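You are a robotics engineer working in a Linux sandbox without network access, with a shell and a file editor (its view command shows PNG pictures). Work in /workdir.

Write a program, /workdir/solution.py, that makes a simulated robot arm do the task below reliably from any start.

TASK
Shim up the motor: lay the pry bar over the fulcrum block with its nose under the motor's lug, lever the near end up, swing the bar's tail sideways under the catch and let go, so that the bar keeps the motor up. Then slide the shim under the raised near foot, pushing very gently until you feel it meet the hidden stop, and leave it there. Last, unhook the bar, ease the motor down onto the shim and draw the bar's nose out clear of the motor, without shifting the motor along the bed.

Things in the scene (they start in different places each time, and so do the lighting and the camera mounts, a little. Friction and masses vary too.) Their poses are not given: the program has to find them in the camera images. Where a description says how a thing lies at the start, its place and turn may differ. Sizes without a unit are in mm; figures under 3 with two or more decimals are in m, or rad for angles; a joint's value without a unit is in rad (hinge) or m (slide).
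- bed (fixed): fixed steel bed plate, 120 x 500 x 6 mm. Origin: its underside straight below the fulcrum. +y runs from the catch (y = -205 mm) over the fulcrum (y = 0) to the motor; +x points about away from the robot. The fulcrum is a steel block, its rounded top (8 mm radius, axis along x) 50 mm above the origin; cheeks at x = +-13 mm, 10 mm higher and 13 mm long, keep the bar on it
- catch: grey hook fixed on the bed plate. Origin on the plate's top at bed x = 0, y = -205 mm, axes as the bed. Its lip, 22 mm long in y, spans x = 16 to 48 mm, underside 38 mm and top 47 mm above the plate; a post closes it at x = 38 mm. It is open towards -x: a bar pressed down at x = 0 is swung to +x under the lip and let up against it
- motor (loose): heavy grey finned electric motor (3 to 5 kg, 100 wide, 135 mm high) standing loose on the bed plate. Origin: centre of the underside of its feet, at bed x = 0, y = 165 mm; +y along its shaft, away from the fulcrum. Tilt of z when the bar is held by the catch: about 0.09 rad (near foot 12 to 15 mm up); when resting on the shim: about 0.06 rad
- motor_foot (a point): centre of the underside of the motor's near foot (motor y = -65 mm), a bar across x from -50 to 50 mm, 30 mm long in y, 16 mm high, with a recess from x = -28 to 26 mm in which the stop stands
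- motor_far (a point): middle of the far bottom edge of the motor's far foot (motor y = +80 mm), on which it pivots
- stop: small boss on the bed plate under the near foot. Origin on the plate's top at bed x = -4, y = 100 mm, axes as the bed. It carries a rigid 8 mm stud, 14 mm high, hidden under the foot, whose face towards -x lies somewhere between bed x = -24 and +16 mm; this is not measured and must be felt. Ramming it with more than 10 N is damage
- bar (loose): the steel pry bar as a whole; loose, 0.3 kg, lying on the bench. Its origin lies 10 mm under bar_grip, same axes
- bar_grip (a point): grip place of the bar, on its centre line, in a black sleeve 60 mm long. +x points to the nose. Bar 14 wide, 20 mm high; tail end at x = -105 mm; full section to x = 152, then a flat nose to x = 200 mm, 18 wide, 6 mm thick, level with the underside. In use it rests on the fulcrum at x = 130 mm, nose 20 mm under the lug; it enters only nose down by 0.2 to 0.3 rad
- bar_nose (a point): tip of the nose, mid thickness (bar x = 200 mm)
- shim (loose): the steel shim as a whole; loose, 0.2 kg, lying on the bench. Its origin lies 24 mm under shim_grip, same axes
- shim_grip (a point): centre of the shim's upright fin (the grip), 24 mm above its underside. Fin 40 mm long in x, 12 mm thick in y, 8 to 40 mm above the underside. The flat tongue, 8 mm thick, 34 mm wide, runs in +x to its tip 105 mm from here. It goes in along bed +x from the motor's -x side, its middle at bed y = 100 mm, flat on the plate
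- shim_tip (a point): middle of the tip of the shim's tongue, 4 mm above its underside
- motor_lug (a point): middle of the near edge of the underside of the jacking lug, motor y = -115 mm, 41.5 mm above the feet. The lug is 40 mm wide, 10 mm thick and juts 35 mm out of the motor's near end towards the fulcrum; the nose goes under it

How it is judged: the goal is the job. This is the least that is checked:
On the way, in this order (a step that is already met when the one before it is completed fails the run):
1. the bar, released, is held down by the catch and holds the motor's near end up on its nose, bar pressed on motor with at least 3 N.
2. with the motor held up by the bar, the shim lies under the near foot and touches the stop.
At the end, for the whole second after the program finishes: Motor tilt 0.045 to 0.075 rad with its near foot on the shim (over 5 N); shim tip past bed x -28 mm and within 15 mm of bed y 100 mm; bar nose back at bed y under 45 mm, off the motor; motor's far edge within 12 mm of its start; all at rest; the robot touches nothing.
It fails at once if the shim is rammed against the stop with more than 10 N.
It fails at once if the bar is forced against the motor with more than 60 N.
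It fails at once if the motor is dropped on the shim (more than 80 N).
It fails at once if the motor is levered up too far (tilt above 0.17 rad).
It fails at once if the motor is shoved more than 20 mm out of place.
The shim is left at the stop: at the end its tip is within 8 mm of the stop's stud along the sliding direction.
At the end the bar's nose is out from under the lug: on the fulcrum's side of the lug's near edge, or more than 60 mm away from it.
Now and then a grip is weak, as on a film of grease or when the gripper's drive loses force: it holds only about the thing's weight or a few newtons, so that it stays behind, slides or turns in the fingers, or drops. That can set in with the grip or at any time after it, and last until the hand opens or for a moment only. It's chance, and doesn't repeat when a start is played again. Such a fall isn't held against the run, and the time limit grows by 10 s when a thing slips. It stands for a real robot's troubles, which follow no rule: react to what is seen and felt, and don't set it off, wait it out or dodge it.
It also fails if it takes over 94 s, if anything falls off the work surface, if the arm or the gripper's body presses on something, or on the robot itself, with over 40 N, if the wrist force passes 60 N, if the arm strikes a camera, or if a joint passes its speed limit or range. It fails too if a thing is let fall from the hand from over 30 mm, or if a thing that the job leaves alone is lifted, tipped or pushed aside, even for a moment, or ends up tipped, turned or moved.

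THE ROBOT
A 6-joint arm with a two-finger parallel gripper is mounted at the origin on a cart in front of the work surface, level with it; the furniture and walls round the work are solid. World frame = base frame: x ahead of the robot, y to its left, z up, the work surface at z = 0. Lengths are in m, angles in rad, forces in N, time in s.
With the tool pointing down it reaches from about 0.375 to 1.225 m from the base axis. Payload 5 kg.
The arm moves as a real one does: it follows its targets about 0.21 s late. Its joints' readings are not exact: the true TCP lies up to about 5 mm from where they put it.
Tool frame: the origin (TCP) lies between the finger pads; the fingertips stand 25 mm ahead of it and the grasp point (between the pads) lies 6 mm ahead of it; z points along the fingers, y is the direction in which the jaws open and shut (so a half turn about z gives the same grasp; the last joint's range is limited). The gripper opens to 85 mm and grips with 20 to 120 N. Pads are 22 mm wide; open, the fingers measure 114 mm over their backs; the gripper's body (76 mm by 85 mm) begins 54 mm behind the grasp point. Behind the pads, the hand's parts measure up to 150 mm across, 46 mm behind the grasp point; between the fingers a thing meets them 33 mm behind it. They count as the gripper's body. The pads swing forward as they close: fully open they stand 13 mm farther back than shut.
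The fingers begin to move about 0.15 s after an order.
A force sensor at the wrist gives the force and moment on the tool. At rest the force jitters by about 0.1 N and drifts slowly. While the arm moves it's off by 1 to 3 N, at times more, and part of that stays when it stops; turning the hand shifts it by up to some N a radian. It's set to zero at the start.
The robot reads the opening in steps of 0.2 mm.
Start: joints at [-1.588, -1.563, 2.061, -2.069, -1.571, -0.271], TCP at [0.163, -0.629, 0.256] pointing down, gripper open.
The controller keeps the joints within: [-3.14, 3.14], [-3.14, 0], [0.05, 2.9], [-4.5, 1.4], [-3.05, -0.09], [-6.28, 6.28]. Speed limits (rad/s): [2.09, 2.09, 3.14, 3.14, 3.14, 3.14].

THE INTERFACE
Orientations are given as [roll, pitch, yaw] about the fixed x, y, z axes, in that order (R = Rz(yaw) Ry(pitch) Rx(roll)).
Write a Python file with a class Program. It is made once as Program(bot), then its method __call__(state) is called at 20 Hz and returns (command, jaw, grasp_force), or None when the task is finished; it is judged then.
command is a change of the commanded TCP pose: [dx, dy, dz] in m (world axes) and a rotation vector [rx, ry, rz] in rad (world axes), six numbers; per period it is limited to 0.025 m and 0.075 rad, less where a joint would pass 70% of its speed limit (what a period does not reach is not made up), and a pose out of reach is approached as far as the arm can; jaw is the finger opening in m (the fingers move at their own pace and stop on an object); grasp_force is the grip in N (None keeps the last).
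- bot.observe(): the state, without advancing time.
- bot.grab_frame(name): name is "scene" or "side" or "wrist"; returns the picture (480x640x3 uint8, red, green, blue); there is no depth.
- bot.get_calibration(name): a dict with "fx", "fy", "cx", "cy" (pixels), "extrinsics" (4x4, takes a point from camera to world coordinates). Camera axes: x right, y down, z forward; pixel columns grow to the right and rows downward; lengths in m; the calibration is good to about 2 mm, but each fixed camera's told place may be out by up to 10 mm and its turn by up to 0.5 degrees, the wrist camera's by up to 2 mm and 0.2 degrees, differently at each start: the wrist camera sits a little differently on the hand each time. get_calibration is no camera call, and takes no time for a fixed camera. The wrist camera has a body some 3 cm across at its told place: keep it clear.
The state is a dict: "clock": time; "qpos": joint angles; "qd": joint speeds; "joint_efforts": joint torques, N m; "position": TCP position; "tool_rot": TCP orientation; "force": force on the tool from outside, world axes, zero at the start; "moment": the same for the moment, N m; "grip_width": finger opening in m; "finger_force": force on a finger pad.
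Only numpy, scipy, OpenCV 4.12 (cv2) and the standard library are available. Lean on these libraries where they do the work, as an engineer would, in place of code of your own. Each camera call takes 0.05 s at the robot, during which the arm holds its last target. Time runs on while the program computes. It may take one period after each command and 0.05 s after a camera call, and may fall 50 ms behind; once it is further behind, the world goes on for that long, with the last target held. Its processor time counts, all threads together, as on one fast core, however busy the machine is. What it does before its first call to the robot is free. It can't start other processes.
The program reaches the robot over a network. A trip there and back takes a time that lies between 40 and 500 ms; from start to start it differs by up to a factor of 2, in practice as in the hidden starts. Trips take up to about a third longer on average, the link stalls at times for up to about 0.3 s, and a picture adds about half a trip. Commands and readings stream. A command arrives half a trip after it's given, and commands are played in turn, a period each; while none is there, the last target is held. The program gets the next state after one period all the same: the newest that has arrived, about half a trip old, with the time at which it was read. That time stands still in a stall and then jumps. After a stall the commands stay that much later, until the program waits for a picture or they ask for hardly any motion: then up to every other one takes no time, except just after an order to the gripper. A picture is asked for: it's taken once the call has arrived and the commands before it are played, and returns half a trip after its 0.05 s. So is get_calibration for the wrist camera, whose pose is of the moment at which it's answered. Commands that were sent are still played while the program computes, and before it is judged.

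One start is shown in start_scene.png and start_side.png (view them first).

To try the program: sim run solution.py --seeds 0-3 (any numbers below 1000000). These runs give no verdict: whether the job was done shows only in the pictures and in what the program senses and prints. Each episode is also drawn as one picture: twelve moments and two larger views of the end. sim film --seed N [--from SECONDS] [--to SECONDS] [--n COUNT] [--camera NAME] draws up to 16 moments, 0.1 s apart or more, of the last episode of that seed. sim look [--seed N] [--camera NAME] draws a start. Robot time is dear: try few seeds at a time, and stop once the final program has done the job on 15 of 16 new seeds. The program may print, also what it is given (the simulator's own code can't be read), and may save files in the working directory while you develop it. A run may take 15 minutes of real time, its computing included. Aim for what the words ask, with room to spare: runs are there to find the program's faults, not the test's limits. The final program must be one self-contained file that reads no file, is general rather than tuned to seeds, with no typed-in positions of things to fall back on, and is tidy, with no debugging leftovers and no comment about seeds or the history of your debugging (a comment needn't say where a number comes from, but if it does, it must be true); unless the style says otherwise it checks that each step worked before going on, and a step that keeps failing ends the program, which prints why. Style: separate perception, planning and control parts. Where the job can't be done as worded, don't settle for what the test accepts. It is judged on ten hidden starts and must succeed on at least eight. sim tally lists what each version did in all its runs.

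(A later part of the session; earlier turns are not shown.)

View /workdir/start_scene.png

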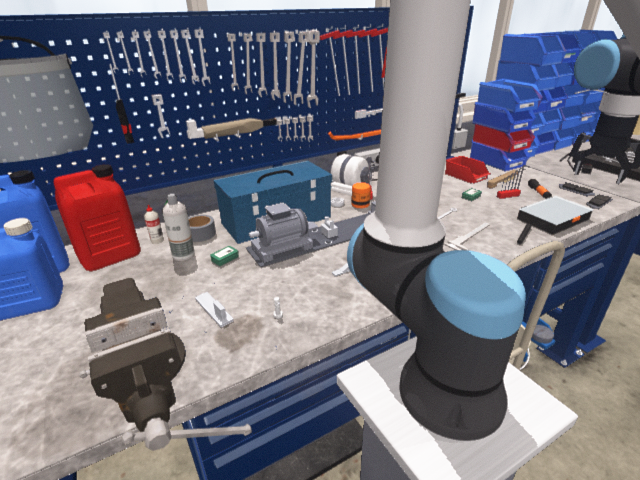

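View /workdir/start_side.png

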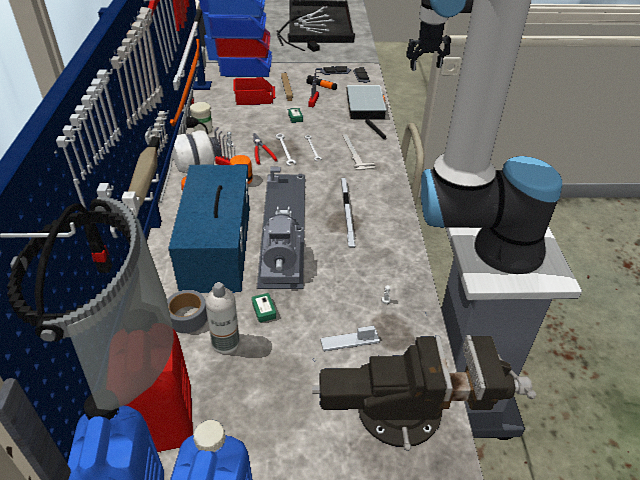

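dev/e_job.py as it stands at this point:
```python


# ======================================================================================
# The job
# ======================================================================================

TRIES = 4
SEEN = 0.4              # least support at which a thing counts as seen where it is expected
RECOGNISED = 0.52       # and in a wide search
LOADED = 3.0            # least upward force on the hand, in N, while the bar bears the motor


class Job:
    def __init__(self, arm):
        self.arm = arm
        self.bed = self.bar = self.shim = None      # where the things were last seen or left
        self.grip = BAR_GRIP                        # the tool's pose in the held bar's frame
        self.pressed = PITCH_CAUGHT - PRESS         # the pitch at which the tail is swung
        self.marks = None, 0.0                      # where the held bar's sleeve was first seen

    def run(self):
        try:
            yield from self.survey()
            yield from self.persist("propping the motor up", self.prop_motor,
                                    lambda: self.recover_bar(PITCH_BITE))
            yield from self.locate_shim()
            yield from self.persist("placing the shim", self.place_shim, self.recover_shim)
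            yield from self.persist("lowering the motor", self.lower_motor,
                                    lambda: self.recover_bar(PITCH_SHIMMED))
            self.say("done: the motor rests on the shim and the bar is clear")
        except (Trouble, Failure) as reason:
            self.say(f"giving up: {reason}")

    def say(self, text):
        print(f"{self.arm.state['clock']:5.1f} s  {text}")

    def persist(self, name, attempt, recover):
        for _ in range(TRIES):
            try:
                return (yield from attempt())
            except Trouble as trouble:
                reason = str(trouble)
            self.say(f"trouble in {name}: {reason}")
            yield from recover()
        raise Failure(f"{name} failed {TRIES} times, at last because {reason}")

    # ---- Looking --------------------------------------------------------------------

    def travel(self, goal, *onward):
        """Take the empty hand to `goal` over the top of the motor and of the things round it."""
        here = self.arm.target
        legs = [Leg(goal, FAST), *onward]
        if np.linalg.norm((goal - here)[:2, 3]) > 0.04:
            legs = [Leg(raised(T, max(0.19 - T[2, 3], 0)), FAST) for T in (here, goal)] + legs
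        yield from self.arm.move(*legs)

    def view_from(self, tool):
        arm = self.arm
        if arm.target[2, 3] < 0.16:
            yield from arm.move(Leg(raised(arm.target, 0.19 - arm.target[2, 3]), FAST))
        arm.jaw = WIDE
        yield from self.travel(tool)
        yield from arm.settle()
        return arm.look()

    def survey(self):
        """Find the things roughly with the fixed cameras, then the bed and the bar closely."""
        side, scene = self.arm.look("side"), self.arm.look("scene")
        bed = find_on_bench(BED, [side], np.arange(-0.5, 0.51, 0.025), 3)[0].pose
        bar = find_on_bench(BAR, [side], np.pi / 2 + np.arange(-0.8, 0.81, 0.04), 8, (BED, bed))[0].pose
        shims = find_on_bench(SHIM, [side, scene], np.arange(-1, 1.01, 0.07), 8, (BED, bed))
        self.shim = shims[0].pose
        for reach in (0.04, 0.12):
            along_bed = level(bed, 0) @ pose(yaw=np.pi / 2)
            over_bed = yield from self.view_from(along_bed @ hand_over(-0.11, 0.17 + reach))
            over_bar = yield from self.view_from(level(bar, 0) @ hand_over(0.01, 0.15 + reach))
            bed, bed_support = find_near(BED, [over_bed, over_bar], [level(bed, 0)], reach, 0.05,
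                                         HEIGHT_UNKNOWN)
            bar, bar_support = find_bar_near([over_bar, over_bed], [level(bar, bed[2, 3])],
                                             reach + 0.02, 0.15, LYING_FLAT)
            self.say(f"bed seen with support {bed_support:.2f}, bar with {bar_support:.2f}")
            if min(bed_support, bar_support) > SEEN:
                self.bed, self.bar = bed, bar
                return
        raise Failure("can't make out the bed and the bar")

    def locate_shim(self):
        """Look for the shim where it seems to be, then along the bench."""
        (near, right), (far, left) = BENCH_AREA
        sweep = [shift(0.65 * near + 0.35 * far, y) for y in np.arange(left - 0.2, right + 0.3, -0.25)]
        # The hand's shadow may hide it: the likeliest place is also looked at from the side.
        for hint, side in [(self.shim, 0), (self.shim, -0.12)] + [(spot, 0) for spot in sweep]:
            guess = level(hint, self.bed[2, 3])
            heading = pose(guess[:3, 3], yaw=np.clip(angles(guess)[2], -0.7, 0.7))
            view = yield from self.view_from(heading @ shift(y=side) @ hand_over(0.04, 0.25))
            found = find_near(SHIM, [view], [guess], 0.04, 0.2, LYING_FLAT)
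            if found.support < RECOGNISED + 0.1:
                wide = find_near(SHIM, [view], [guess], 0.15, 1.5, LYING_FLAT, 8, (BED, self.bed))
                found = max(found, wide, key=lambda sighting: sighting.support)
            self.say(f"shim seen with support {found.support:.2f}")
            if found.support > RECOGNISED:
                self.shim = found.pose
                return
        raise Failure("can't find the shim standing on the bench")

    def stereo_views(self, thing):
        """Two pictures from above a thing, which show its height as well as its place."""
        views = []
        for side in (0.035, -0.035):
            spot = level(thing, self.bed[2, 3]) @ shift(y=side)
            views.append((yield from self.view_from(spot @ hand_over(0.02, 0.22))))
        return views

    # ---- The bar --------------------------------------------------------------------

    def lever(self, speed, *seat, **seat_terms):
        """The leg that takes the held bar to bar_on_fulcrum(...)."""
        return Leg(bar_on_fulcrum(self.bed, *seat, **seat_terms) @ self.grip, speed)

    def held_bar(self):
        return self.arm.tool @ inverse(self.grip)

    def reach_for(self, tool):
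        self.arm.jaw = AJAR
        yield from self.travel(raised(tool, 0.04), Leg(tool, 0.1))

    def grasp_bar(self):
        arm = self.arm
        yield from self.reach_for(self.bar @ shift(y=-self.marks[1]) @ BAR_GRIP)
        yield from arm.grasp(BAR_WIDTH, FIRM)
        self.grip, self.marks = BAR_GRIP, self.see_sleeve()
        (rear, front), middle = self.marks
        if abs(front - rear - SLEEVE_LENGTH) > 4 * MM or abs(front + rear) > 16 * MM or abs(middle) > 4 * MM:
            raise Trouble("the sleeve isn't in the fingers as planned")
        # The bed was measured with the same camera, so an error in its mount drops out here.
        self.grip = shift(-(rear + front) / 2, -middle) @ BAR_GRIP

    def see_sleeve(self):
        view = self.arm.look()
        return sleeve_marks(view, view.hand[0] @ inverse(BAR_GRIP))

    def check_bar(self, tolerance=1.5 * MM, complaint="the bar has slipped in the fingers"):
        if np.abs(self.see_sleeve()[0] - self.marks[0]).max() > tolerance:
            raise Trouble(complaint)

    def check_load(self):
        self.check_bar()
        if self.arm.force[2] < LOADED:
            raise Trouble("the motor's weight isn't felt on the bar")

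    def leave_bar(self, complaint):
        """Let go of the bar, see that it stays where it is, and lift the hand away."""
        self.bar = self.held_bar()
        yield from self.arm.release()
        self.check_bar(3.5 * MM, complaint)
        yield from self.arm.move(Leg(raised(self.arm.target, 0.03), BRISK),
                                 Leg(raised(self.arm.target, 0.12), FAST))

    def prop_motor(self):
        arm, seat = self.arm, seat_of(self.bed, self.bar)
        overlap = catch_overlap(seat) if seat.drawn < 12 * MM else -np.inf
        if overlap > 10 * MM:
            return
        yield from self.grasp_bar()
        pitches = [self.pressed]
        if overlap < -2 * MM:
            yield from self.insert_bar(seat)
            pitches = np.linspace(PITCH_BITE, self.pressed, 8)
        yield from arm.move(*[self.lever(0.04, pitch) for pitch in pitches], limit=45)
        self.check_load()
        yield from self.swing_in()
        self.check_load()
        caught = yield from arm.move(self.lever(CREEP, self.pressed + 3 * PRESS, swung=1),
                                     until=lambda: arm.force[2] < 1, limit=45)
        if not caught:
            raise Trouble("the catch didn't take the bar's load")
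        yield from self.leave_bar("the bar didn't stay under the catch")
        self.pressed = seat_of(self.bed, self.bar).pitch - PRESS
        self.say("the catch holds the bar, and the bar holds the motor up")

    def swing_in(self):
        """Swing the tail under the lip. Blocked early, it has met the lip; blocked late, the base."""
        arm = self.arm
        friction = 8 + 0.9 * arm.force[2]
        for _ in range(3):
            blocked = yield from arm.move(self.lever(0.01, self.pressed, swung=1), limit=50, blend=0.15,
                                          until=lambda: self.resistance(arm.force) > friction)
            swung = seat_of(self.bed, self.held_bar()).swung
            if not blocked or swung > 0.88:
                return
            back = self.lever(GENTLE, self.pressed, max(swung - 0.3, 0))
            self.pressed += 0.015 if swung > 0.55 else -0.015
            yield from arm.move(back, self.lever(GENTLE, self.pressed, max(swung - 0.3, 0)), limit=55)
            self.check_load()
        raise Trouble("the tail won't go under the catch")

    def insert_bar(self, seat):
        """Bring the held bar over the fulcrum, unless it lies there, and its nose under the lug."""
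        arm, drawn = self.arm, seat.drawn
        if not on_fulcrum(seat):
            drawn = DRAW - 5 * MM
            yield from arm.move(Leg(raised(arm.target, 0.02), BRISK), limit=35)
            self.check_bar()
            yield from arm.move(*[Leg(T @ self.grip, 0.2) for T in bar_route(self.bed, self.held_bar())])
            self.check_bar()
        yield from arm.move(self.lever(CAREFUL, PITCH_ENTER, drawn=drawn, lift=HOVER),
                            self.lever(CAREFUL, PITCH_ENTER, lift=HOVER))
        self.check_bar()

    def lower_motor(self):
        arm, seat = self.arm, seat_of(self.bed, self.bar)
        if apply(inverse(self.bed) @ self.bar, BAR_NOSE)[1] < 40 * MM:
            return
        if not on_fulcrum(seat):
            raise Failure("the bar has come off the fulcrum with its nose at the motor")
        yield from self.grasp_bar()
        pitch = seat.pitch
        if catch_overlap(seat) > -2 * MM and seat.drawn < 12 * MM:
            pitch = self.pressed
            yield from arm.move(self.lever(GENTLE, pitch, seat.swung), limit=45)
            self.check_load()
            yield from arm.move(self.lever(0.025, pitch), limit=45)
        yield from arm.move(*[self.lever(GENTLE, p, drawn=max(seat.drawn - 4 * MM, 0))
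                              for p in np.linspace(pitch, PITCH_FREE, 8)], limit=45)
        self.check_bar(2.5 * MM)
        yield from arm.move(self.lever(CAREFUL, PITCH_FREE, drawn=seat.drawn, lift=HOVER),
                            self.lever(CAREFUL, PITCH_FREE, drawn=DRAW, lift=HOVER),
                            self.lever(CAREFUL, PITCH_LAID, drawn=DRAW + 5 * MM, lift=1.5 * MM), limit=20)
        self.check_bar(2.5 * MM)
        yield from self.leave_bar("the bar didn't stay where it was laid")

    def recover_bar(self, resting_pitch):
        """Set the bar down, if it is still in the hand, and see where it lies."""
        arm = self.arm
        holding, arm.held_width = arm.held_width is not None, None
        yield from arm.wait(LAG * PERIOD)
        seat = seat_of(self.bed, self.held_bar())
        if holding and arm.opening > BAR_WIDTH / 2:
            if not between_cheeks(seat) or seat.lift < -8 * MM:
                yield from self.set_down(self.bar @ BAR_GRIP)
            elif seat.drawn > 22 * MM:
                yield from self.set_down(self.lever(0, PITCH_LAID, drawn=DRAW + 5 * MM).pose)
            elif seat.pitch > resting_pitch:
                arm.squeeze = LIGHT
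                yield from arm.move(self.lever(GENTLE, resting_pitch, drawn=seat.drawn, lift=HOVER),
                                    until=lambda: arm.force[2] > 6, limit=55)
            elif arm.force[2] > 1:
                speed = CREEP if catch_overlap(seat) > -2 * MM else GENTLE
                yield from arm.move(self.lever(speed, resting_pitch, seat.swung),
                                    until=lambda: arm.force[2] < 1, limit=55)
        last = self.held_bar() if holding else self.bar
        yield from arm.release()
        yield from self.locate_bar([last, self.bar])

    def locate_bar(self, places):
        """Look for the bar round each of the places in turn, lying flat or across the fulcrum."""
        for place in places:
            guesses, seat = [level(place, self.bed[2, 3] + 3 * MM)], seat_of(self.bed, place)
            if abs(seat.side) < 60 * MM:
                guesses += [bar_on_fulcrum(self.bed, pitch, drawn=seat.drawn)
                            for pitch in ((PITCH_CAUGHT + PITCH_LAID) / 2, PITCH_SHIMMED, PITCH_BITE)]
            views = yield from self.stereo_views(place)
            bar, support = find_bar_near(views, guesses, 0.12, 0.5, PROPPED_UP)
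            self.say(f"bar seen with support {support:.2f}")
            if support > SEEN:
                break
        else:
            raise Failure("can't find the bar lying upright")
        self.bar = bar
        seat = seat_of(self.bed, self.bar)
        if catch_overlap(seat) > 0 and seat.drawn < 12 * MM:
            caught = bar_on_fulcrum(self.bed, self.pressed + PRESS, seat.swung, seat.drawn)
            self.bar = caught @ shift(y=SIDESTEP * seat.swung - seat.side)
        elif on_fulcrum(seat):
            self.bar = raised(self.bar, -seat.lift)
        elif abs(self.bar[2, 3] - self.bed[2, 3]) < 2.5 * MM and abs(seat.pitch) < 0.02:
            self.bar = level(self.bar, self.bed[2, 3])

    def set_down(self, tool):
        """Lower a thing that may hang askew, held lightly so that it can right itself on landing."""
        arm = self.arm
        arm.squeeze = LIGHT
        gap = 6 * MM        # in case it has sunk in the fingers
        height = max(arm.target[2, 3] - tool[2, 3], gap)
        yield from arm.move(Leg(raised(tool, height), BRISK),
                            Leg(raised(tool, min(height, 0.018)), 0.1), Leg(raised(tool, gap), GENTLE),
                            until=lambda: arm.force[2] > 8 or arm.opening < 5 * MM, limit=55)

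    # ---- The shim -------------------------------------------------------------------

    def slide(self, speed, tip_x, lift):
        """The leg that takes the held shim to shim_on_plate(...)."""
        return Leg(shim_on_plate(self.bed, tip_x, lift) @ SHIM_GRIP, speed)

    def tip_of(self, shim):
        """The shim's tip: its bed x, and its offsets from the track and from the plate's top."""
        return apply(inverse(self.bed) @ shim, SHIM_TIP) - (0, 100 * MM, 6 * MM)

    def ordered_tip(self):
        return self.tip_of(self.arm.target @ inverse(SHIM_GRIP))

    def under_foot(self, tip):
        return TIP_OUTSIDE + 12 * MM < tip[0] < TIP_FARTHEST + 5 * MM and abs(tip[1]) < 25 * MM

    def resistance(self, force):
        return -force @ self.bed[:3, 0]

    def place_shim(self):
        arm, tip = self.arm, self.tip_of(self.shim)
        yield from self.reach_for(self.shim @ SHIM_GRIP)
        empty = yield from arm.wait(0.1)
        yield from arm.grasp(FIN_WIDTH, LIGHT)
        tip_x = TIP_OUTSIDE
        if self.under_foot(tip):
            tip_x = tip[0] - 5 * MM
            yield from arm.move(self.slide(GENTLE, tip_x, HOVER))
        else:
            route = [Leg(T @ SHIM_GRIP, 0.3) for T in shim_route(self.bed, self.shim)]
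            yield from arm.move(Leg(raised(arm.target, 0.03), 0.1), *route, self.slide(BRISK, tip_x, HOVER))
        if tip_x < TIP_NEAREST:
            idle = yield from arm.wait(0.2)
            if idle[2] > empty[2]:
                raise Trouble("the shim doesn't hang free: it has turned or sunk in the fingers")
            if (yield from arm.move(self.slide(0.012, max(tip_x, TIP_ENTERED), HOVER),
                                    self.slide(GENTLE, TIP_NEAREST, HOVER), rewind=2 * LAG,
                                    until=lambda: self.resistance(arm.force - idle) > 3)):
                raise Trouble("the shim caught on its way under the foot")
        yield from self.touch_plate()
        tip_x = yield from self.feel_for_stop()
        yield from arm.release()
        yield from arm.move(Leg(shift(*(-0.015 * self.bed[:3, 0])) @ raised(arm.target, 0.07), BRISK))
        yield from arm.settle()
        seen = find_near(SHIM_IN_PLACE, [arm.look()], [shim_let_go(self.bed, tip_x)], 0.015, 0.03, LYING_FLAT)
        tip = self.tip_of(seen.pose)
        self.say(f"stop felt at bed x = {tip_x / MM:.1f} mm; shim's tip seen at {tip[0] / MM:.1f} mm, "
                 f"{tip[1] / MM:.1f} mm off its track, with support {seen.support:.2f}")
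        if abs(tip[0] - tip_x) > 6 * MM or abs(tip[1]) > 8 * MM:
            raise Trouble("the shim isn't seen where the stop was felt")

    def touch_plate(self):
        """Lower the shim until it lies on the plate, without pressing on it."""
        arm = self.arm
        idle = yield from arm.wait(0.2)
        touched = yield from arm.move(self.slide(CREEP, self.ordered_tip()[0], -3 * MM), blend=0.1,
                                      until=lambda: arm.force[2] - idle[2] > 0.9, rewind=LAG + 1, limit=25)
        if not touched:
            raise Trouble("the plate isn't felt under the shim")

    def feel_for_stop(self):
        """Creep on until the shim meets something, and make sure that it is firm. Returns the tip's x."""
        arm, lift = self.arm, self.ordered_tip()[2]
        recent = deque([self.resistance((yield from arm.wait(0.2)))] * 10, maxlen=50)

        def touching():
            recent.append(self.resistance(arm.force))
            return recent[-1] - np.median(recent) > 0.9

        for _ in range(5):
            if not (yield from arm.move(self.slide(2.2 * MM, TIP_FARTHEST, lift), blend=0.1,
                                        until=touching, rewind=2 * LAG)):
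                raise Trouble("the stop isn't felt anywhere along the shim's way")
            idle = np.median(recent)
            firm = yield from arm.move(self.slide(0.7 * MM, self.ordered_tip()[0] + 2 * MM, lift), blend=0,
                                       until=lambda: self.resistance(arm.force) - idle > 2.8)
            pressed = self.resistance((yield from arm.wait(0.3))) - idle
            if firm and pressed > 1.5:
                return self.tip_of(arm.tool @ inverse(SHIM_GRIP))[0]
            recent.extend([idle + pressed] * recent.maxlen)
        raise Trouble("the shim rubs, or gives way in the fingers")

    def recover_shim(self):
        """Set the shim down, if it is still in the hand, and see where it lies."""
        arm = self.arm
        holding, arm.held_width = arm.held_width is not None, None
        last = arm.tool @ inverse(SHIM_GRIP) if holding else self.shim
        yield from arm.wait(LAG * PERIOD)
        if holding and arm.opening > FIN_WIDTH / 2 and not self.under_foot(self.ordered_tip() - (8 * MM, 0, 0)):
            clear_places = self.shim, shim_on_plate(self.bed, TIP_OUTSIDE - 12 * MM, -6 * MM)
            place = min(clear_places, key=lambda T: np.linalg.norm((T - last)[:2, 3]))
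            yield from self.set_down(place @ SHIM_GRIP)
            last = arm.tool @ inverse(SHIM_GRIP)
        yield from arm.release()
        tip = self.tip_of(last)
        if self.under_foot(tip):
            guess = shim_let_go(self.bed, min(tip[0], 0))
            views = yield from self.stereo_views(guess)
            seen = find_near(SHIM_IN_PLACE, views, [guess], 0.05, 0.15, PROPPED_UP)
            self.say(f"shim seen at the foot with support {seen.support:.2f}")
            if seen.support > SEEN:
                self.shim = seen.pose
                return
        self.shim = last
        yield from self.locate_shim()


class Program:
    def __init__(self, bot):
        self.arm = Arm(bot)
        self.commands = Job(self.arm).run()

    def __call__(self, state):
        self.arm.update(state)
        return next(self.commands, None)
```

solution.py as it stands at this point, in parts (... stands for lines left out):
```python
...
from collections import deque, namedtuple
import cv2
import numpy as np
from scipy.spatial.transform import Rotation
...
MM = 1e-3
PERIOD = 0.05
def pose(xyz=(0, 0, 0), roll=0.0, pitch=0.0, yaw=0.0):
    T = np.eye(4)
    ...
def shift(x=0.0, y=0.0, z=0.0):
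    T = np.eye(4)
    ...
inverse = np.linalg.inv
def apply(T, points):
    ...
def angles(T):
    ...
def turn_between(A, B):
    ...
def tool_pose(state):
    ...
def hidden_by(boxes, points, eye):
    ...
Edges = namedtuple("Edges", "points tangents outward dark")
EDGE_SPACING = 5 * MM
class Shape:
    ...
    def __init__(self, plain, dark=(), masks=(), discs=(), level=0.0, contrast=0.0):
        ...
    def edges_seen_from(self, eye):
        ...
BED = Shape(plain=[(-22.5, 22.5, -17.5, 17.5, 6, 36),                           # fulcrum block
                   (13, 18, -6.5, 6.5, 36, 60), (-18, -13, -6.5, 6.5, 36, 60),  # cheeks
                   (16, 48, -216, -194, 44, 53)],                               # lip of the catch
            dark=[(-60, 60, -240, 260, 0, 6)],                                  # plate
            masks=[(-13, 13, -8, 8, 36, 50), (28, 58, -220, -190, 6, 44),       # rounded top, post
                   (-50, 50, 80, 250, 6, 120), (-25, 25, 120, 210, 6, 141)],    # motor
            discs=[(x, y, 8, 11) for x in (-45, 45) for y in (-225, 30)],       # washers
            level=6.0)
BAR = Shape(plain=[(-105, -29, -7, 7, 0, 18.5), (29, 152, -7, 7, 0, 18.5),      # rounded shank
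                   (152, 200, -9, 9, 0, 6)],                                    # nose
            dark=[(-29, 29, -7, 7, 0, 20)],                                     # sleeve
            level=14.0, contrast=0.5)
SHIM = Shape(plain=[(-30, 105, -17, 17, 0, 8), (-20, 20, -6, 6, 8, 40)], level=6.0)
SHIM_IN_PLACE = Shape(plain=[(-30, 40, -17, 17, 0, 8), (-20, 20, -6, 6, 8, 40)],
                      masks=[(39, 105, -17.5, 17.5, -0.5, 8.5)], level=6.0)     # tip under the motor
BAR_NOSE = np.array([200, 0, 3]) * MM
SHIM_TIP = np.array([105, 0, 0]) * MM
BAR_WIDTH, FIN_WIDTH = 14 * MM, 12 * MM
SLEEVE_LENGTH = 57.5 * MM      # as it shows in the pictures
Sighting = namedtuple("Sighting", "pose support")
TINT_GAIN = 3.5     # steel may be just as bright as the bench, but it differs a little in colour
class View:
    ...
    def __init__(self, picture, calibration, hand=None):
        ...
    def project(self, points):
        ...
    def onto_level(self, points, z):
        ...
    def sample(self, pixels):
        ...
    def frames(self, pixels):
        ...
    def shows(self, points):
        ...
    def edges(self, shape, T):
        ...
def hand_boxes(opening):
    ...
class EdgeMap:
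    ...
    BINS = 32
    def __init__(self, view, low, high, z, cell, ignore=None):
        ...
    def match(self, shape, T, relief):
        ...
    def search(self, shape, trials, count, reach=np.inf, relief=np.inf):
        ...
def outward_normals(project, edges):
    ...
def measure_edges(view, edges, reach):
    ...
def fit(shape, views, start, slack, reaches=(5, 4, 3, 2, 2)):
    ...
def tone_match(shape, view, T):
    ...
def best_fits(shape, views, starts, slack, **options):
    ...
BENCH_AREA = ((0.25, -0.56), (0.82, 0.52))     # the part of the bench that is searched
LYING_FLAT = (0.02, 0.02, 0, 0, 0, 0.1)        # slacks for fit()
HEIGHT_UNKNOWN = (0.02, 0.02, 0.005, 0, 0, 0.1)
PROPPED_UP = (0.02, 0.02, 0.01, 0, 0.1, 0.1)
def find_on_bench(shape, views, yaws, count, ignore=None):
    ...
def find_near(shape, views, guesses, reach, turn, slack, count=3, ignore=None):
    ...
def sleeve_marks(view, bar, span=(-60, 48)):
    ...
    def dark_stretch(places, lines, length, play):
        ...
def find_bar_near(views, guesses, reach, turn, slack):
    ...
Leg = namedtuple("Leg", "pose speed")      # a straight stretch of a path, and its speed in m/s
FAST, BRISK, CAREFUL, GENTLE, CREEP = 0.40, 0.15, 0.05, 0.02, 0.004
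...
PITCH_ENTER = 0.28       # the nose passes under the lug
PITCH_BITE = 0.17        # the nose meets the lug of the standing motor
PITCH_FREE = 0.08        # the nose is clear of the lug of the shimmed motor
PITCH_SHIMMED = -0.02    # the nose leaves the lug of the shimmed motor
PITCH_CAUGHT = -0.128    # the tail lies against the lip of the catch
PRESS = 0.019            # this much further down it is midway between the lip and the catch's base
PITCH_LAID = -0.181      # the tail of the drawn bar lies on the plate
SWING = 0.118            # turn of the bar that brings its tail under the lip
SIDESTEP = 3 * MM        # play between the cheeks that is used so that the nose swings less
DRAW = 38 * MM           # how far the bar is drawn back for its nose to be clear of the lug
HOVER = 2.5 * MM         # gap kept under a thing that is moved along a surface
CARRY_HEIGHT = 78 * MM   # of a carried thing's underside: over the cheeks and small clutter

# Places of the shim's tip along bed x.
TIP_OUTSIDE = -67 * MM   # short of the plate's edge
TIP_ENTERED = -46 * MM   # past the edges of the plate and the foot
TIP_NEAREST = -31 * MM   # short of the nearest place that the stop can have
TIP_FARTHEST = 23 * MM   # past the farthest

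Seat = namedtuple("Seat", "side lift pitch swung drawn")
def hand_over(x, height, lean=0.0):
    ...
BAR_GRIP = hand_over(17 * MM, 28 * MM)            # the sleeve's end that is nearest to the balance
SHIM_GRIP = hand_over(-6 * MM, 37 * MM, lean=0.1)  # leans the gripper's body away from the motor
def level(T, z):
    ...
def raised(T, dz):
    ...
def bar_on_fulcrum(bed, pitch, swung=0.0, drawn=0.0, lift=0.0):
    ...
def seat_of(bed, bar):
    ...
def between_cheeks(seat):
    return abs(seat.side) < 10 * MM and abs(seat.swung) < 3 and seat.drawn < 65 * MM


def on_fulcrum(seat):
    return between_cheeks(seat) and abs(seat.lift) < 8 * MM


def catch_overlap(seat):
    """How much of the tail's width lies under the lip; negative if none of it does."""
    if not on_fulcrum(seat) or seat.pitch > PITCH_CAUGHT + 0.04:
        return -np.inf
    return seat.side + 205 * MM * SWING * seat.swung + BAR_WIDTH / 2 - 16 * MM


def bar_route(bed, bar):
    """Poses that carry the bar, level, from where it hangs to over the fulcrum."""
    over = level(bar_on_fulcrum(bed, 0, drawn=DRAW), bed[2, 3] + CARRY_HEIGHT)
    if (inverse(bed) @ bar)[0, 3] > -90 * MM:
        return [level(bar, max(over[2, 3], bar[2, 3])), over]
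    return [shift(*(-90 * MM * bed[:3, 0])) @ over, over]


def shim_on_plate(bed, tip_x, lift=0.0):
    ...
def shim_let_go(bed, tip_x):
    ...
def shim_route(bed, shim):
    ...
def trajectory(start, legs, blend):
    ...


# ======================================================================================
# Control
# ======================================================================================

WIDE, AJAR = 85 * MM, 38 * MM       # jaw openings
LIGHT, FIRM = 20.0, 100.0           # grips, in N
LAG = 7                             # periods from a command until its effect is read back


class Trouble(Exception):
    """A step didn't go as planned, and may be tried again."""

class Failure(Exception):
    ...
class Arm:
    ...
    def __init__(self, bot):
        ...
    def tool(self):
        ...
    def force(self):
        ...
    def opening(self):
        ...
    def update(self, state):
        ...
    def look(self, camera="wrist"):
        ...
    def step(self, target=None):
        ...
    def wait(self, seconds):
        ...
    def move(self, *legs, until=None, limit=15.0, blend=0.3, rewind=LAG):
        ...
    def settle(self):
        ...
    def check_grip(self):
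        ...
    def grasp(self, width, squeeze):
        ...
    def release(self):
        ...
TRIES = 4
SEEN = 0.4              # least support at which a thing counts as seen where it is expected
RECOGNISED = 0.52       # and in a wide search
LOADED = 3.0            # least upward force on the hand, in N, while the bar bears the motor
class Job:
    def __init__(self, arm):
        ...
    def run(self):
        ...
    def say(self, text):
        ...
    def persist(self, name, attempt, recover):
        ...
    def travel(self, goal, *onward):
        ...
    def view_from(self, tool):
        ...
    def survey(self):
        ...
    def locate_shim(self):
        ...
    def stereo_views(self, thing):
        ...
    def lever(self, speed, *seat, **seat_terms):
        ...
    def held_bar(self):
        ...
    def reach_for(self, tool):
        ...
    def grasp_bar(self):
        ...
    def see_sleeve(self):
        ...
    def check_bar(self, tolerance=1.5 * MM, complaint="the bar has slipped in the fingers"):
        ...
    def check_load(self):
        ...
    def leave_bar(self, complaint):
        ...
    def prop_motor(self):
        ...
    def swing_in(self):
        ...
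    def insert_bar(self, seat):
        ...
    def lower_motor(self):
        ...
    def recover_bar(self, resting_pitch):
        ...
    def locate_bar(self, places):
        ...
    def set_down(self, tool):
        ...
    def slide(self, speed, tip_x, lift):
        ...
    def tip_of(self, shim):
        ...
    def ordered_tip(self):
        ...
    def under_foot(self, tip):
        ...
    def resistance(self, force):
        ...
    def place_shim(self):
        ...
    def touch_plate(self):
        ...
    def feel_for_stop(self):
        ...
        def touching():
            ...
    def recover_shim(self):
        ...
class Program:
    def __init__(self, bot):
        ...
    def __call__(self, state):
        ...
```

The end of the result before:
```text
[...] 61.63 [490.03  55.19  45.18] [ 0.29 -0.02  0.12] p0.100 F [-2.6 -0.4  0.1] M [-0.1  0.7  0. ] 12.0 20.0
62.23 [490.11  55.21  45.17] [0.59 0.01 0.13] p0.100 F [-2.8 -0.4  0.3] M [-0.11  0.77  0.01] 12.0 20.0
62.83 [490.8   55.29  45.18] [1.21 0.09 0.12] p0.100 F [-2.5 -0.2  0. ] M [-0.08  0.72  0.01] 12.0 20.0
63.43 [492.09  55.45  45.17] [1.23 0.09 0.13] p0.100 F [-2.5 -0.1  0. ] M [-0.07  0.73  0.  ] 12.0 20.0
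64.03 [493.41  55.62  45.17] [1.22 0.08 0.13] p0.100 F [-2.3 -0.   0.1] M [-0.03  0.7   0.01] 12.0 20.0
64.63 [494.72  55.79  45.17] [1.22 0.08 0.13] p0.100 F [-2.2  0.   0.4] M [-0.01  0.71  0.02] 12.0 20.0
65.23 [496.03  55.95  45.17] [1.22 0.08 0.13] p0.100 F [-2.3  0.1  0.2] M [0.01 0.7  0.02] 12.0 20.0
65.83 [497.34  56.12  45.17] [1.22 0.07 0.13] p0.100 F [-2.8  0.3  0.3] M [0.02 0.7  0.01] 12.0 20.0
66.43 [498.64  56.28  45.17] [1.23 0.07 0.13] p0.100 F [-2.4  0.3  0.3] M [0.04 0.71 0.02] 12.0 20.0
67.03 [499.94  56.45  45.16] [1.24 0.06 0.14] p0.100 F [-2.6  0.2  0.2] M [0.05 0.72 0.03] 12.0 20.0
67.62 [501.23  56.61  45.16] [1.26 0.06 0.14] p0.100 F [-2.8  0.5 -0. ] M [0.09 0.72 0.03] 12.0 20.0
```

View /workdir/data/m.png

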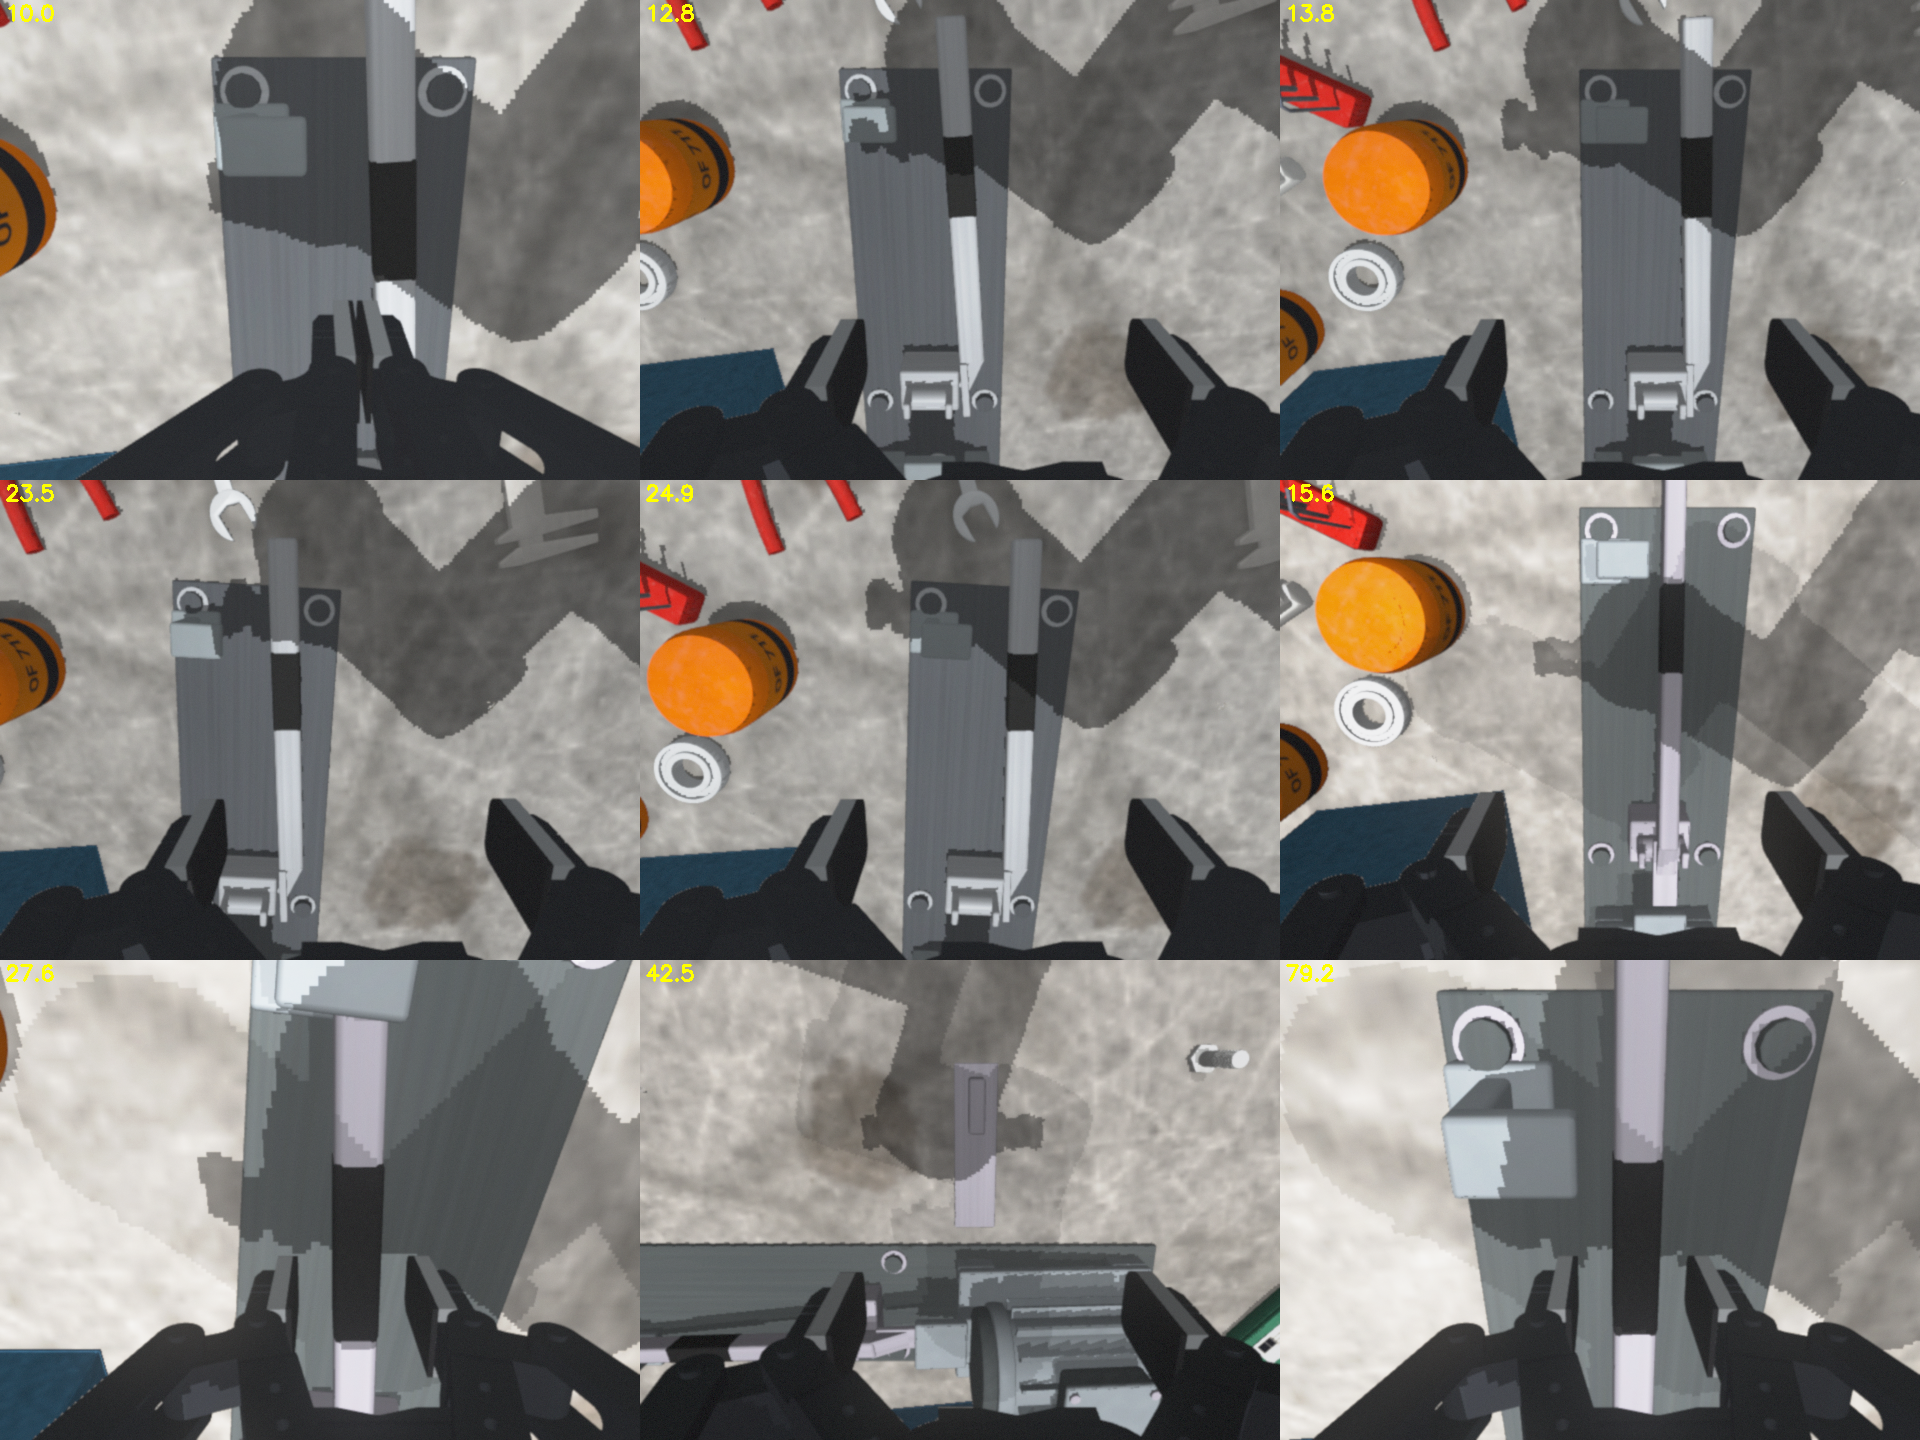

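```bash
cd /workdir; python3 - <<'E'
exec(open('/workdir/dev/ed.py').read())
s=open('dev/e_job.py').read();a=s.index("            if support > SEEN:\n                break");b=s.index("    def set_down")
s=s[:a]+'''            lowest = apply(bar, BAR.corners)[:, 2].min() - self.bed[2, 3]
            if support > RECOGNISED and (on_fulcrum(seat_of(self.bed, bar)) or -6 * MM < lowest < 12 * MM):
                self.bar = bar_at_rest(self.bed, bar, self.pressed + PRESS)
                return
        raise Failure("can't find the bar lying upright")

'''+s[b:]
open('dev/e_job.py','w').write(s)
ed('c_plan','def bar_route','''def bar_at_rest(bed, bar, caught_pitch):
    """The seen pose of the free bar, made more exact by what it must be lying on."""
    seat = seat_of(bed, bar)
    if on_fulcrum(seat):
        pitches = [caught_pitch] if under_lip(seat, 0) else [PITCH_LAID, PITCH_BITE]
        pitch = next((p for p in pitches if abs(p - seat.pitch) < 0.025), seat.pitch)
        return bar_on_fulcrum(bed, pitch, seat.swung, seat.drawn) @ shift(y=SIDESTEP * seat.swung - seat.side)
    if abs(bar[2, 3] - bed[2, 3]) < 2.5 * MM and abs(seat.pitch) < 0.02:
        return level(bar, bed[2, 3])
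    return bar


def bar_route''','''def catch_overlap(seat):
    """How much of the tail's width lies under the lip; negative if none of it does."""
    if not on_fulcrum(seat) or seat.pitch > PITCH_CAUGHT + 0.04:
        return -np.inf
    return seat.side + 205 * MM * SWING * seat.swung + BAR_WIDTH / 2 - 16 * MM
''','''def under_lip(seat, overlap=-2 * MM):
    """Does the bar bear the motor, with more than `overlap` of its tail's width under the lip?"""
    tail_edge = seat.side + 205 * MM * SWING * seat.swung + BAR_WIDTH / 2
    return (on_fulcrum(seat) and seat.drawn < 12 * MM and seat.pitch < PITCH_CAUGHT + 0.04
            and tail_edge - 16 * MM > overlap)
''')
ed('e_job','''        overlap = catch_overlap(seat) if seat.drawn < 12 * MM else -np.inf
        if overlap > 10 * MM:''','''        if under_lip(seat, 10 * MM):''',"if overlap < -2 * MM:","if not under_lip(seat):",
"if catch_overlap(seat) > -2 * MM and seat.drawn < 12 * MM:","if under_lip(seat):","catch_overlap(seat) > -2 * MM","under_lip(seat)",
'''        if arm.target[2, 3] < 0.16:
            yield from arm.move(Leg(raised(arm.target, 0.19 - arm.target[2, 3]), FAST))
        arm.jaw = WIDE
        yield from self.travel(tool)
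''','''        for command in self.travel(tool):
            yield command
            if arm.tool[2, 3] > 0.11:       # clear of things, the fingers open out of the picture
                arm.jaw = WIDE
''','''        legs = [Leg(goal, FAST), *onward]
        if np.linalg.norm((goal - here)[:2, 3]) > 0.04:
            legs = [Leg(raised(T, max(0.19 - T[2, 3], 0)), FAST) for T in (here, goal)] + legs
        yield from self.arm.move(*legs)''','''        over = [Leg(raised(T, max(TRAVEL_HEIGHT - T[2, 3], 0)), FAST) for T in (here, goal)]
        yield from self.arm.move(*over, Leg(goal, FAST), *onward)''',
'''"""Let go of the bar, see that it stays where it is, and lift the hand away."""''','''"""Let go of the bar, and see that it stays where it is."""''',
'''        yield from self.arm.move(Leg(raised(self.arm.target, 0.03), BRISK),
                                 Leg(raised(self.arm.target, 0.12), FAST))
''','',
'''where it was laid")
''','''where it was laid")
        yield from arm.move(Leg(raised(arm.target, 0.06), 0.2))
''','''limit=45)
        self.check_bar(2.5 * MM)
''','''limit=45)
        self.check_bar(2.5 * MM)
        if arm.force[2] > LOADED + 1.5:
            raise Trouble("the bar is still loaded where the shim should bear the motor")
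''',
"arm.grasp(FIN_WIDTH, LIGHT)","arm.grasp(FIN_WIDTH, LIGHT if self.under_foot(tip) else MEDIUM)",
"*route, self.slide(BRISK, tip_x, HOVER))","""*route, self.slide(0.2, tip_x, 0.012))
            arm.squeeze = LIGHT
            yield from arm.move(self.slide(CAREFUL, tip_x, HOVER), blend=0.15)""",
'''        recent = deque([self.resistance((yield from arm.wait(0.2)))] * 10, maxlen=50)''','''        free = self.resistance((yield from arm.wait(0.2)))
        recent = deque([free] * 10, maxlen=50)''',"recent[-1] - np.median(recent) > 0.9","recent[-1] > min(np.median(recent) + 0.9, free + 2)",
"0.7 * MM, self","0.8 * MM, self",
'''            recent.extend([idle + pressed] * recent.maxlen)
''','''            if idle + pressed > free + 1.2:
                break
            recent.extend([idle + pressed] * recent.maxlen)
''',"tip[0] - 5 * MM","tip[0] - 4 * MM")
ed('d_ctrl',"LIGHT, FIRM = 20.0, 100.0           #","LIGHT, MEDIUM, FIRM = 20, 60, 100   #")
ed('c_plan','''small clutter
''','''small clutter
TRAVEL_HEIGHT = 0.19     # of the empty hand's TCP: over the motor
''')
E
bash dev/inj "{}"; sim run dev/logged.py --seeds 8-15 | grep -v drawn
```

```text
seed 8: ran (74.7 s, 1.63 s of it while the program computed)
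  peaks (forces smoothed over 0.04 s; joint_speed as a share of its limit): {'wrist_N': 18.82, 'joint_speed': 0.59}
  printed:
    log 5902511
      5.5 s  bed seen with support 0.68, bar with 0.64
          8.7 [-30.  27.] -0.6 [0.9 0.9 2. ] p0.000
          9.7 [-30.  27.] -0.6 [-0.1  0.1 -3. ] p-0.000
     10.4 s  trouble in propping the motor up: the grip has lost its force
     16.4 s  bar seen with support 0.80
          19.5 [-29.8  27.2] -0.6 [1.1 0.9 2.2] p0.000
          20.4 [-29.8  27.2] -0.5 [-0.4  0.3 -3.1] p-0.000
          22.3 [-29.8  27.2] -0.5 [-0.1  0.4 -3.1] p-0.000
          24.4 [-29.8  27.2] -0.5 [-0.3  0.2 -3. ] p0.280
          26.8 [-29.8  27. ] -0.6 [ -0.2 -16.3   8.2] p-0.143
          29.0 [-29.8  27.2] -0.8 [-5.8 -9.3  8.3] p-0.145
          30.9 [-30.5  26.8] -0.8 [ 0.   0.2 -0.1] p-0.131
     30.9 s  the catch holds the bar, and the bar holds the motor up
     33.6 s  shim seen with support 0.86
          touch [-31.   -0.    0.6] bed z 1.1
          push peak 4.7
     60.7 s  stop felt at bed x = -8.5 mm; shim's tip seen at -8.8 mm, 0.1 mm off its track, with support 0.81
          64.9 [-29.  28.] -0.7 [-1.2 -0.5  1.9] p-0.128
          65.9 [-29.  28.] -0.8 [ -2.7 -10.3   8.7] p-0.144
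          69.3 [-29.   28.2] -0.6 [ 0.2  2.2 -0.3] p0.078
          71.7 [-29.  28.] -0.6 [ 0. -0. -3.] p-0.179
          72.3 [-29.   27.5] -0.4 [0.1 0.3 0. ] p-0.181
     73.3 s  done: the motor rests on the shim and the bar is clear
seed 9: ran (70.75 s, 1.32 s of it while the program computed)
  peaks (forces smoothed over 0.04 s; joint_speed as a share of its limit): {'wrist_N': 21.27, 'joint_speed': 0.51}
  printed:
    log 5808956
      5.0 s  bed seen with support 0.76, bar with 0.66
          8.2 [-29.5  27. ] 0.9 [0.8 0.9 3.4] p0.000
          9.1 [-29.5  27. ] 0.8 [-0.4 -0.4 -3. ] p-0.000
          11.0 [-29.5  27. ] 0.8 [-0.   0.  -3.5] p-0.000
          13.3 [-29.5  27. ] 0.8 [-0.  -0.4 -3.1] p0.280
          15.4 [-29.5  27. ] 0.7 [ -0.5 -18.    8.9] p-0.139
          17.7 [-29.5  27. ] 0.6 [ -5.6 -12.5   8.7] p-0.145
          19.7 [-30.5  26.5] 0.5 [-0.2 -0.1 -0. ] p-0.129
     19.7 s  the catch holds the bar, and the bar holds the motor up
     22.6 s  shim seen with support 0.78
          touch [-31.    0.    0.6] bed z 2.1
          push peak 4.2
     56.2 s  stop felt at bed x = 6.3 mm; shim's tip seen at 6.5 mm, 1.6 mm off its track, with support 0.72
          60.8 [-28.8  27.8] 0.5 [-1.4 -0.5  1.3] p-0.126
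          61.9 [-28.8  27.8] 0.5 [ -1. -12.   8.] p-0.142
          65.3 [-29.   27.8] 0.7 [ 0.2  1.7 -0.5] p0.078
          67.7 [-28.8  27.8] 0.7 [-0.4 -0.1 -3.3] p-0.179
          68.3 [-28.8  27.8] 0.8 [-0.1 -0.1 -0.2] p-0.181
     69.4 s  done: the motor rests on the shim and the bar is clear
seed 10: ran (73.56 s, 1.53 s of it while the program computed)
  peaks (forces smoothed over 0.04 s; joint_speed as a share of its limit): {'wrist_N': 20.36, 'joint_speed': 0.55}
  printed:
    log 5771461
      5.1 s  bed seen with support 0.72, bar with 0.77
          8.7 [-30.   27.2] -1.0 [-2.4 -0.6  2.6] p0.000
          9.6 [-30.   27.2] -1.0 [-0.3  0.1 -3.1] p-0.000
          11.7 [-30.   27.2] -1.1 [-0.1 -0.1 -2.9] p-0.000
          14.0 [-30.   27.2] -1.1 [-0.1 -0.  -2.9] p0.280
          16.1 [-30.   27.2] -1.1 [ -3.9 -17.2   9.3] p-0.141
          18.2 [-30.2  27.2] -1.3 [-8.4 -8.7  8.9] p-0.145
          20.2 [-30.8  27. ] -1.4 [-0.1 -0.   0.1] p-0.128
     20.2 s  the catch holds the bar, and the bar holds the motor up
     23.1 s  shim seen with support 0.77
          touch [-31.   -0.    0.8] bed z -0.9
          push peak 3.7
     59.6 s  stop felt at bed x = 11.4 mm; shim's tip seen at 12.2 mm, -0.6 mm off its track, with support 0.80
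          63.9 [-29.   28.5] -1.4 [-1.6 -0.3  2.1] p-0.125
          64.7 [-29.   28.5] -1.3 [-4.1 -7.4  9.1] p-0.142
          68.1 [-29.   28.5] -1.2 [ 0.3  1.4 -1. ] p0.078
          70.5 [-29.   28.5] -1.1 [-0.  -0.2 -2.3] p-0.179
          71.0 [-29.   28.2] -1.1 [-0.   0.   0.3] p-0.181
     72.2 s  done: the motor rests on the shim and the bar is clear
seed 11: ran (71.57 s, 1.52 s of it while the program computed)
  peaks (forces smoothed over 0.04 s; joint_speed as a share of its limit): {'wrist_N': 24.4, 'joint_speed': 0.57}
  printed:
    log 5695481
      5.0 s  bed seen with support 0.69, bar with 0.64
          8.3 [-30.  27.] 0.7 [0.9 0.4 3.8] p0.000
          9.2 [-30.   26.8] 0.6 [-0.2 -0.2 -2.8] p-0.000
          11.1 [-30.   26.8] 0.6 [ 0.1 -0.3 -2.7] p-0.000
          13.1 [-30.  27.] 0.6 [-0.2  0.1 -2.5] p0.280
          15.5 [-30.   26.8] 0.5 [ -5.6 -20.2  12.3] p-0.142
          17.7 [-30.2  26.8] 0.3 [ -9.  -11.8  11.6] p-0.144
          19.9 [-31.   26.2] 0.1 [-0.1 -0.1  0.1] p-0.128
     19.9 s  the catch holds the bar, and the bar holds the motor up
     22.9 s  shim seen with support 0.82
          touch [-31.   -0.    0.6] bed z 0.2
          push peak 4.0
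     57.6 s  stop felt at bed x = 8.5 mm; shim's tip seen at 8.9 mm, 1.0 mm off its track, with support 0.74
          61.8 [-29.   27.8] 0.3 [-1.2 -0.2  1.7] p-0.124
          62.7 [-29.   27.8] 0.3 [ -5.  -12.7  10.8] p-0.140
          66.3 [-29.   27.8] 0.4 [ 0.3  1.3 -0.5] p0.078
          68.6 [-29.   27.8] 0.6 [-0.8  0.4 -0.3] p-0.178
          69.2 [-29.  28.] 0.6 [-0.2 -0.1  0.3] p-0.181
     70.2 s  done: the motor rests on the shim and the bar is clear
seed 12: ran (83.35 s, 1.0 s of it while the program computed)
  peaks (forces smoothed over 0.04 s; joint_speed as a share of its limit): {'wrist_N': 33.2, 'joint_speed': 0.55}
  printed:
    log 5843696
      5.0 s  bed seen with support 0.75, bar with 0.68
          7.9 [-30.   26.8] -0.1 [-0.1  0.8  3.5] p0.000
          8.9 [-30.   26.8] -0.1 [-0.5 -0.  -2.7] p-0.000
          10.6 [-29.8  26.8] -0.1 [ 0.3  0.2 -2.8] p-0.000
          12.7 [-29.8  27. ] -0.1 [-0.4  0.4 -3. ] p0.280
          14.9 [-30.   26.5] -0.3 [ -4.6 -20.4  11.8] p-0.139
          17.1 [-30.   26.8] -0.3 [ -8.  -12.5   9.4] p-0.145
          19.1 [-31.  26.] -0.5 [-0.2 -0.   0.1] p-0.129
     19.1 s  the catch holds the bar, and the bar holds the motor up
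     22.0 s  shim seen with support 0.82
     29.8 s  trouble in placing the shim: the hand met an unexpected force of [-27.6   1.1  10.7] N
     33.1 s  shim seen with support 0.83
     39.9 s  trouble in placing the shim: the shim caught on its way under the foot
     43.0 s  shim seen with support 0.83
          touch [-31.   -0.    0.8] bed z 2.6
          push peak 4.0
     68.5 s  stop felt at bed x = -9.0 mm; shim's tip seen at -8.8 mm, 0.2 mm off its track, with support 0.78
          73.1 [-28.8  27.8] -0.3 [-1.9 -0.2  2.1] p-0.126
          74.0 [-28.8  27.8] -0.3 [ -5.  -12.8   9.1] p-0.142
          77.8 [-28.8  27.8] -0.2 [ 0.1  1.8 -0.6] p0.078
          80.3 [-28.8  27.8] -0.2 [-0.5  0.1 -3. ] p-0.179
          80.9 [-29.   27.5] -0.0 [-0.3  0.2  0.3] p-0.181
     82.0 s  done: the motor rests on the shim and the bar is clear
seed 13: ran (65.23 s, 0.83 s of it while the program computed)
  peaks (forces smoothed over 0.04 s; joint_speed as a share of its limit): {'wrist_N': 19.51, 'joint_speed': 0.56}
  printed:
    log 5899470
      4.7 s  bed seen with support 0.70, bar with 0.65
          7.7 [-30.   27.2] 1.1 [1.  1.2 4.6] p0.000
          8.7 [-29.8  27. ] 1.1 [ 0.1 -0.  -2.6] p-0.000
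          10.4 [-29.8  27. ] 1.1 [ 0.1  0.  -3. ] p-0.000
          12.6 [-29.8  27.2] 1.1 [ 0.3  0.2 -3. ] p0.280
          15.1 [-30.  27.] 0.9 [ -3.  -16.3  10.6] p-0.139
          17.4 [-30.  27.] 0.8 [-6.4 -8.5  9.8] p-0.145
          19.5 [-30.8  26.8] 0.7 [0.1 0.2 0.1] p-0.128
     19.5 s  the catch holds the bar, and the bar holds the motor up
     22.2 s  shim seen with support 0.79
          touch [-31.    0.    0.4] bed z 1.5
          push peak 4.3
     49.4 s  stop felt at bed x = -8.4 mm; shim's tip seen at -7.7 mm, 1.7 mm off its track, with support 0.65
          55.3 [-29.   27.8] 0.7 [-0.5 -0.1  1.4] p-0.124
          56.3 [-29.2  27.8] 0.7 [ -3.3 -10.1  11.1] p-0.140
          59.6 [-29.2  27.8] 0.8 [ 0.6  1.8 -0.3] p0.078
          62.1 [-29.   27.8] 0.9 [ 0.1  0.1 -2.7] p-0.178
          62.8 [-29.   27.8] 1.0 [0.1 0.2 0.3] p-0.181
     63.9 s  done: the motor rests on the shim and the bar is clear
seed 14: ran (66.68 s, 1.41 s of it while the program computed)
  peaks (forces smoothed over 0.04 s; joint_speed as a share of its limit): {'wrist_N': 19.97, 'joint_speed': 0.54}
  printed:
    log 5951586
      4.9 s  bed seen with support 0.70, bar with 0.62
          8.2 [-30.5  26.8] 0.5 [1.5 0.7 1.3] p0.000
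          9.2 [-30.5  26.8] 0.5 [ 0.1  0.  -3. ] p-0.000
          11.0 [-30.5  26.8] 0.5 [ 0.4  0.5 -2.8] p-0.000
          13.2 [-30.5  26.8] 0.5 [-0.   0.2 -3. ] p0.280
          15.3 [-30.5  26.5] 0.5 [  0.5 -16.5   8.9] p-0.140
          17.8 [-30.5  26.8] 0.2 [ -5.9 -10.9   8.6] p-0.145
          19.9 [-31.2  26.2] 0.3 [ 0.1 -0.1 -0.1] p-0.129
     19.9 s  the catch holds the bar, and the bar holds the motor up
     23.4 s  shim seen with support 0.75
          touch [-31.   -0.    0.4] bed z 0.9
          push peak 4.0
     52.4 s  stop felt at bed x = -4.7 mm; shim's tip seen at -4.2 mm, 0.6 mm off its track, with support 0.66
          56.8 [-29.   28.2] 0.3 [-1.4 -0.5  1.5] p-0.126
          57.7 [-29.   28.2] 0.2 [ -2.7 -10.    9.3] p-0.142
          61.1 [-29.   28.2] 0.4 [ 0.1  1.8 -0.8] p0.078
          63.6 [-29.   28.2] 0.5 [-0.1 -0.1 -2.9] p-0.178
          64.2 [-29.  28.] 0.6 [-0.  -0.2  0.1] p-0.181
     65.3 s  done: the motor rests on the shim and the bar is clear
seed 15: ran (64.98 s, 1.77 s of it while the program computed)
  peaks (forces smoothed over 0.04 s; joint_speed as a share of its limit): {'wrist_N': 20.35, 'joint_speed': 0.55}
  printed:
    log 5951131
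      5.0 s  bed seen with support 0.76, bar with 0.73
          10.0 [-30.  27.] -1.7 [-1.4  0.7  4.1] p0.000
          11.2 [-30.   26.8] -1.7 [-0.   0.  -2.6] p-0.000
          12.8 [-30.   26.8] -1.6 [ 0.2 -0.1 -3.1] p-0.000
          14.9 [-30.   26.8] -1.7 [ 0.1 -0.3 -2.7] p0.280
          17.0 [-30.   26.8] -1.8 [ -3.5 -15.8  11.3] p-0.141
          19.2 [-30.2  26.8] -1.9 [-7.5 -7.  10.8] p-0.145
          21.3 [-30.5  26.5] -2.1 [-0.  -0.2  0.3] p-0.126
     21.3 s  the catch holds the bar, and the bar holds the motor up
     24.6 s  shim seen with support 0.76
     36.9 s  trouble in placing the shim: the plate isn't felt under the shim
     40.3 s  shim seen at the foot with support 0.77
     44.7 s  trouble in placing the shim: the shim doesn't hang free: it has turned or sunk in the fingers
     48.0 s  shim seen at the foot with support 0.75
     52.3 s  trouble in placing the shim: the shim doesn't hang free: it has turned or sunk in the fingers
     55.6 s  shim seen at the foot with support 0.73
     60.1 s  trouble in placing the shim: the shim doesn't hang free: it has turned or sunk in the fingers
     63.4 s  shim seen at the foot with support 0.72
     63.4 s  giving up: placing the shim failed 4 times, at last because the shim doesn't hang free: it has turned or sunk in the fingers
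8 run
```

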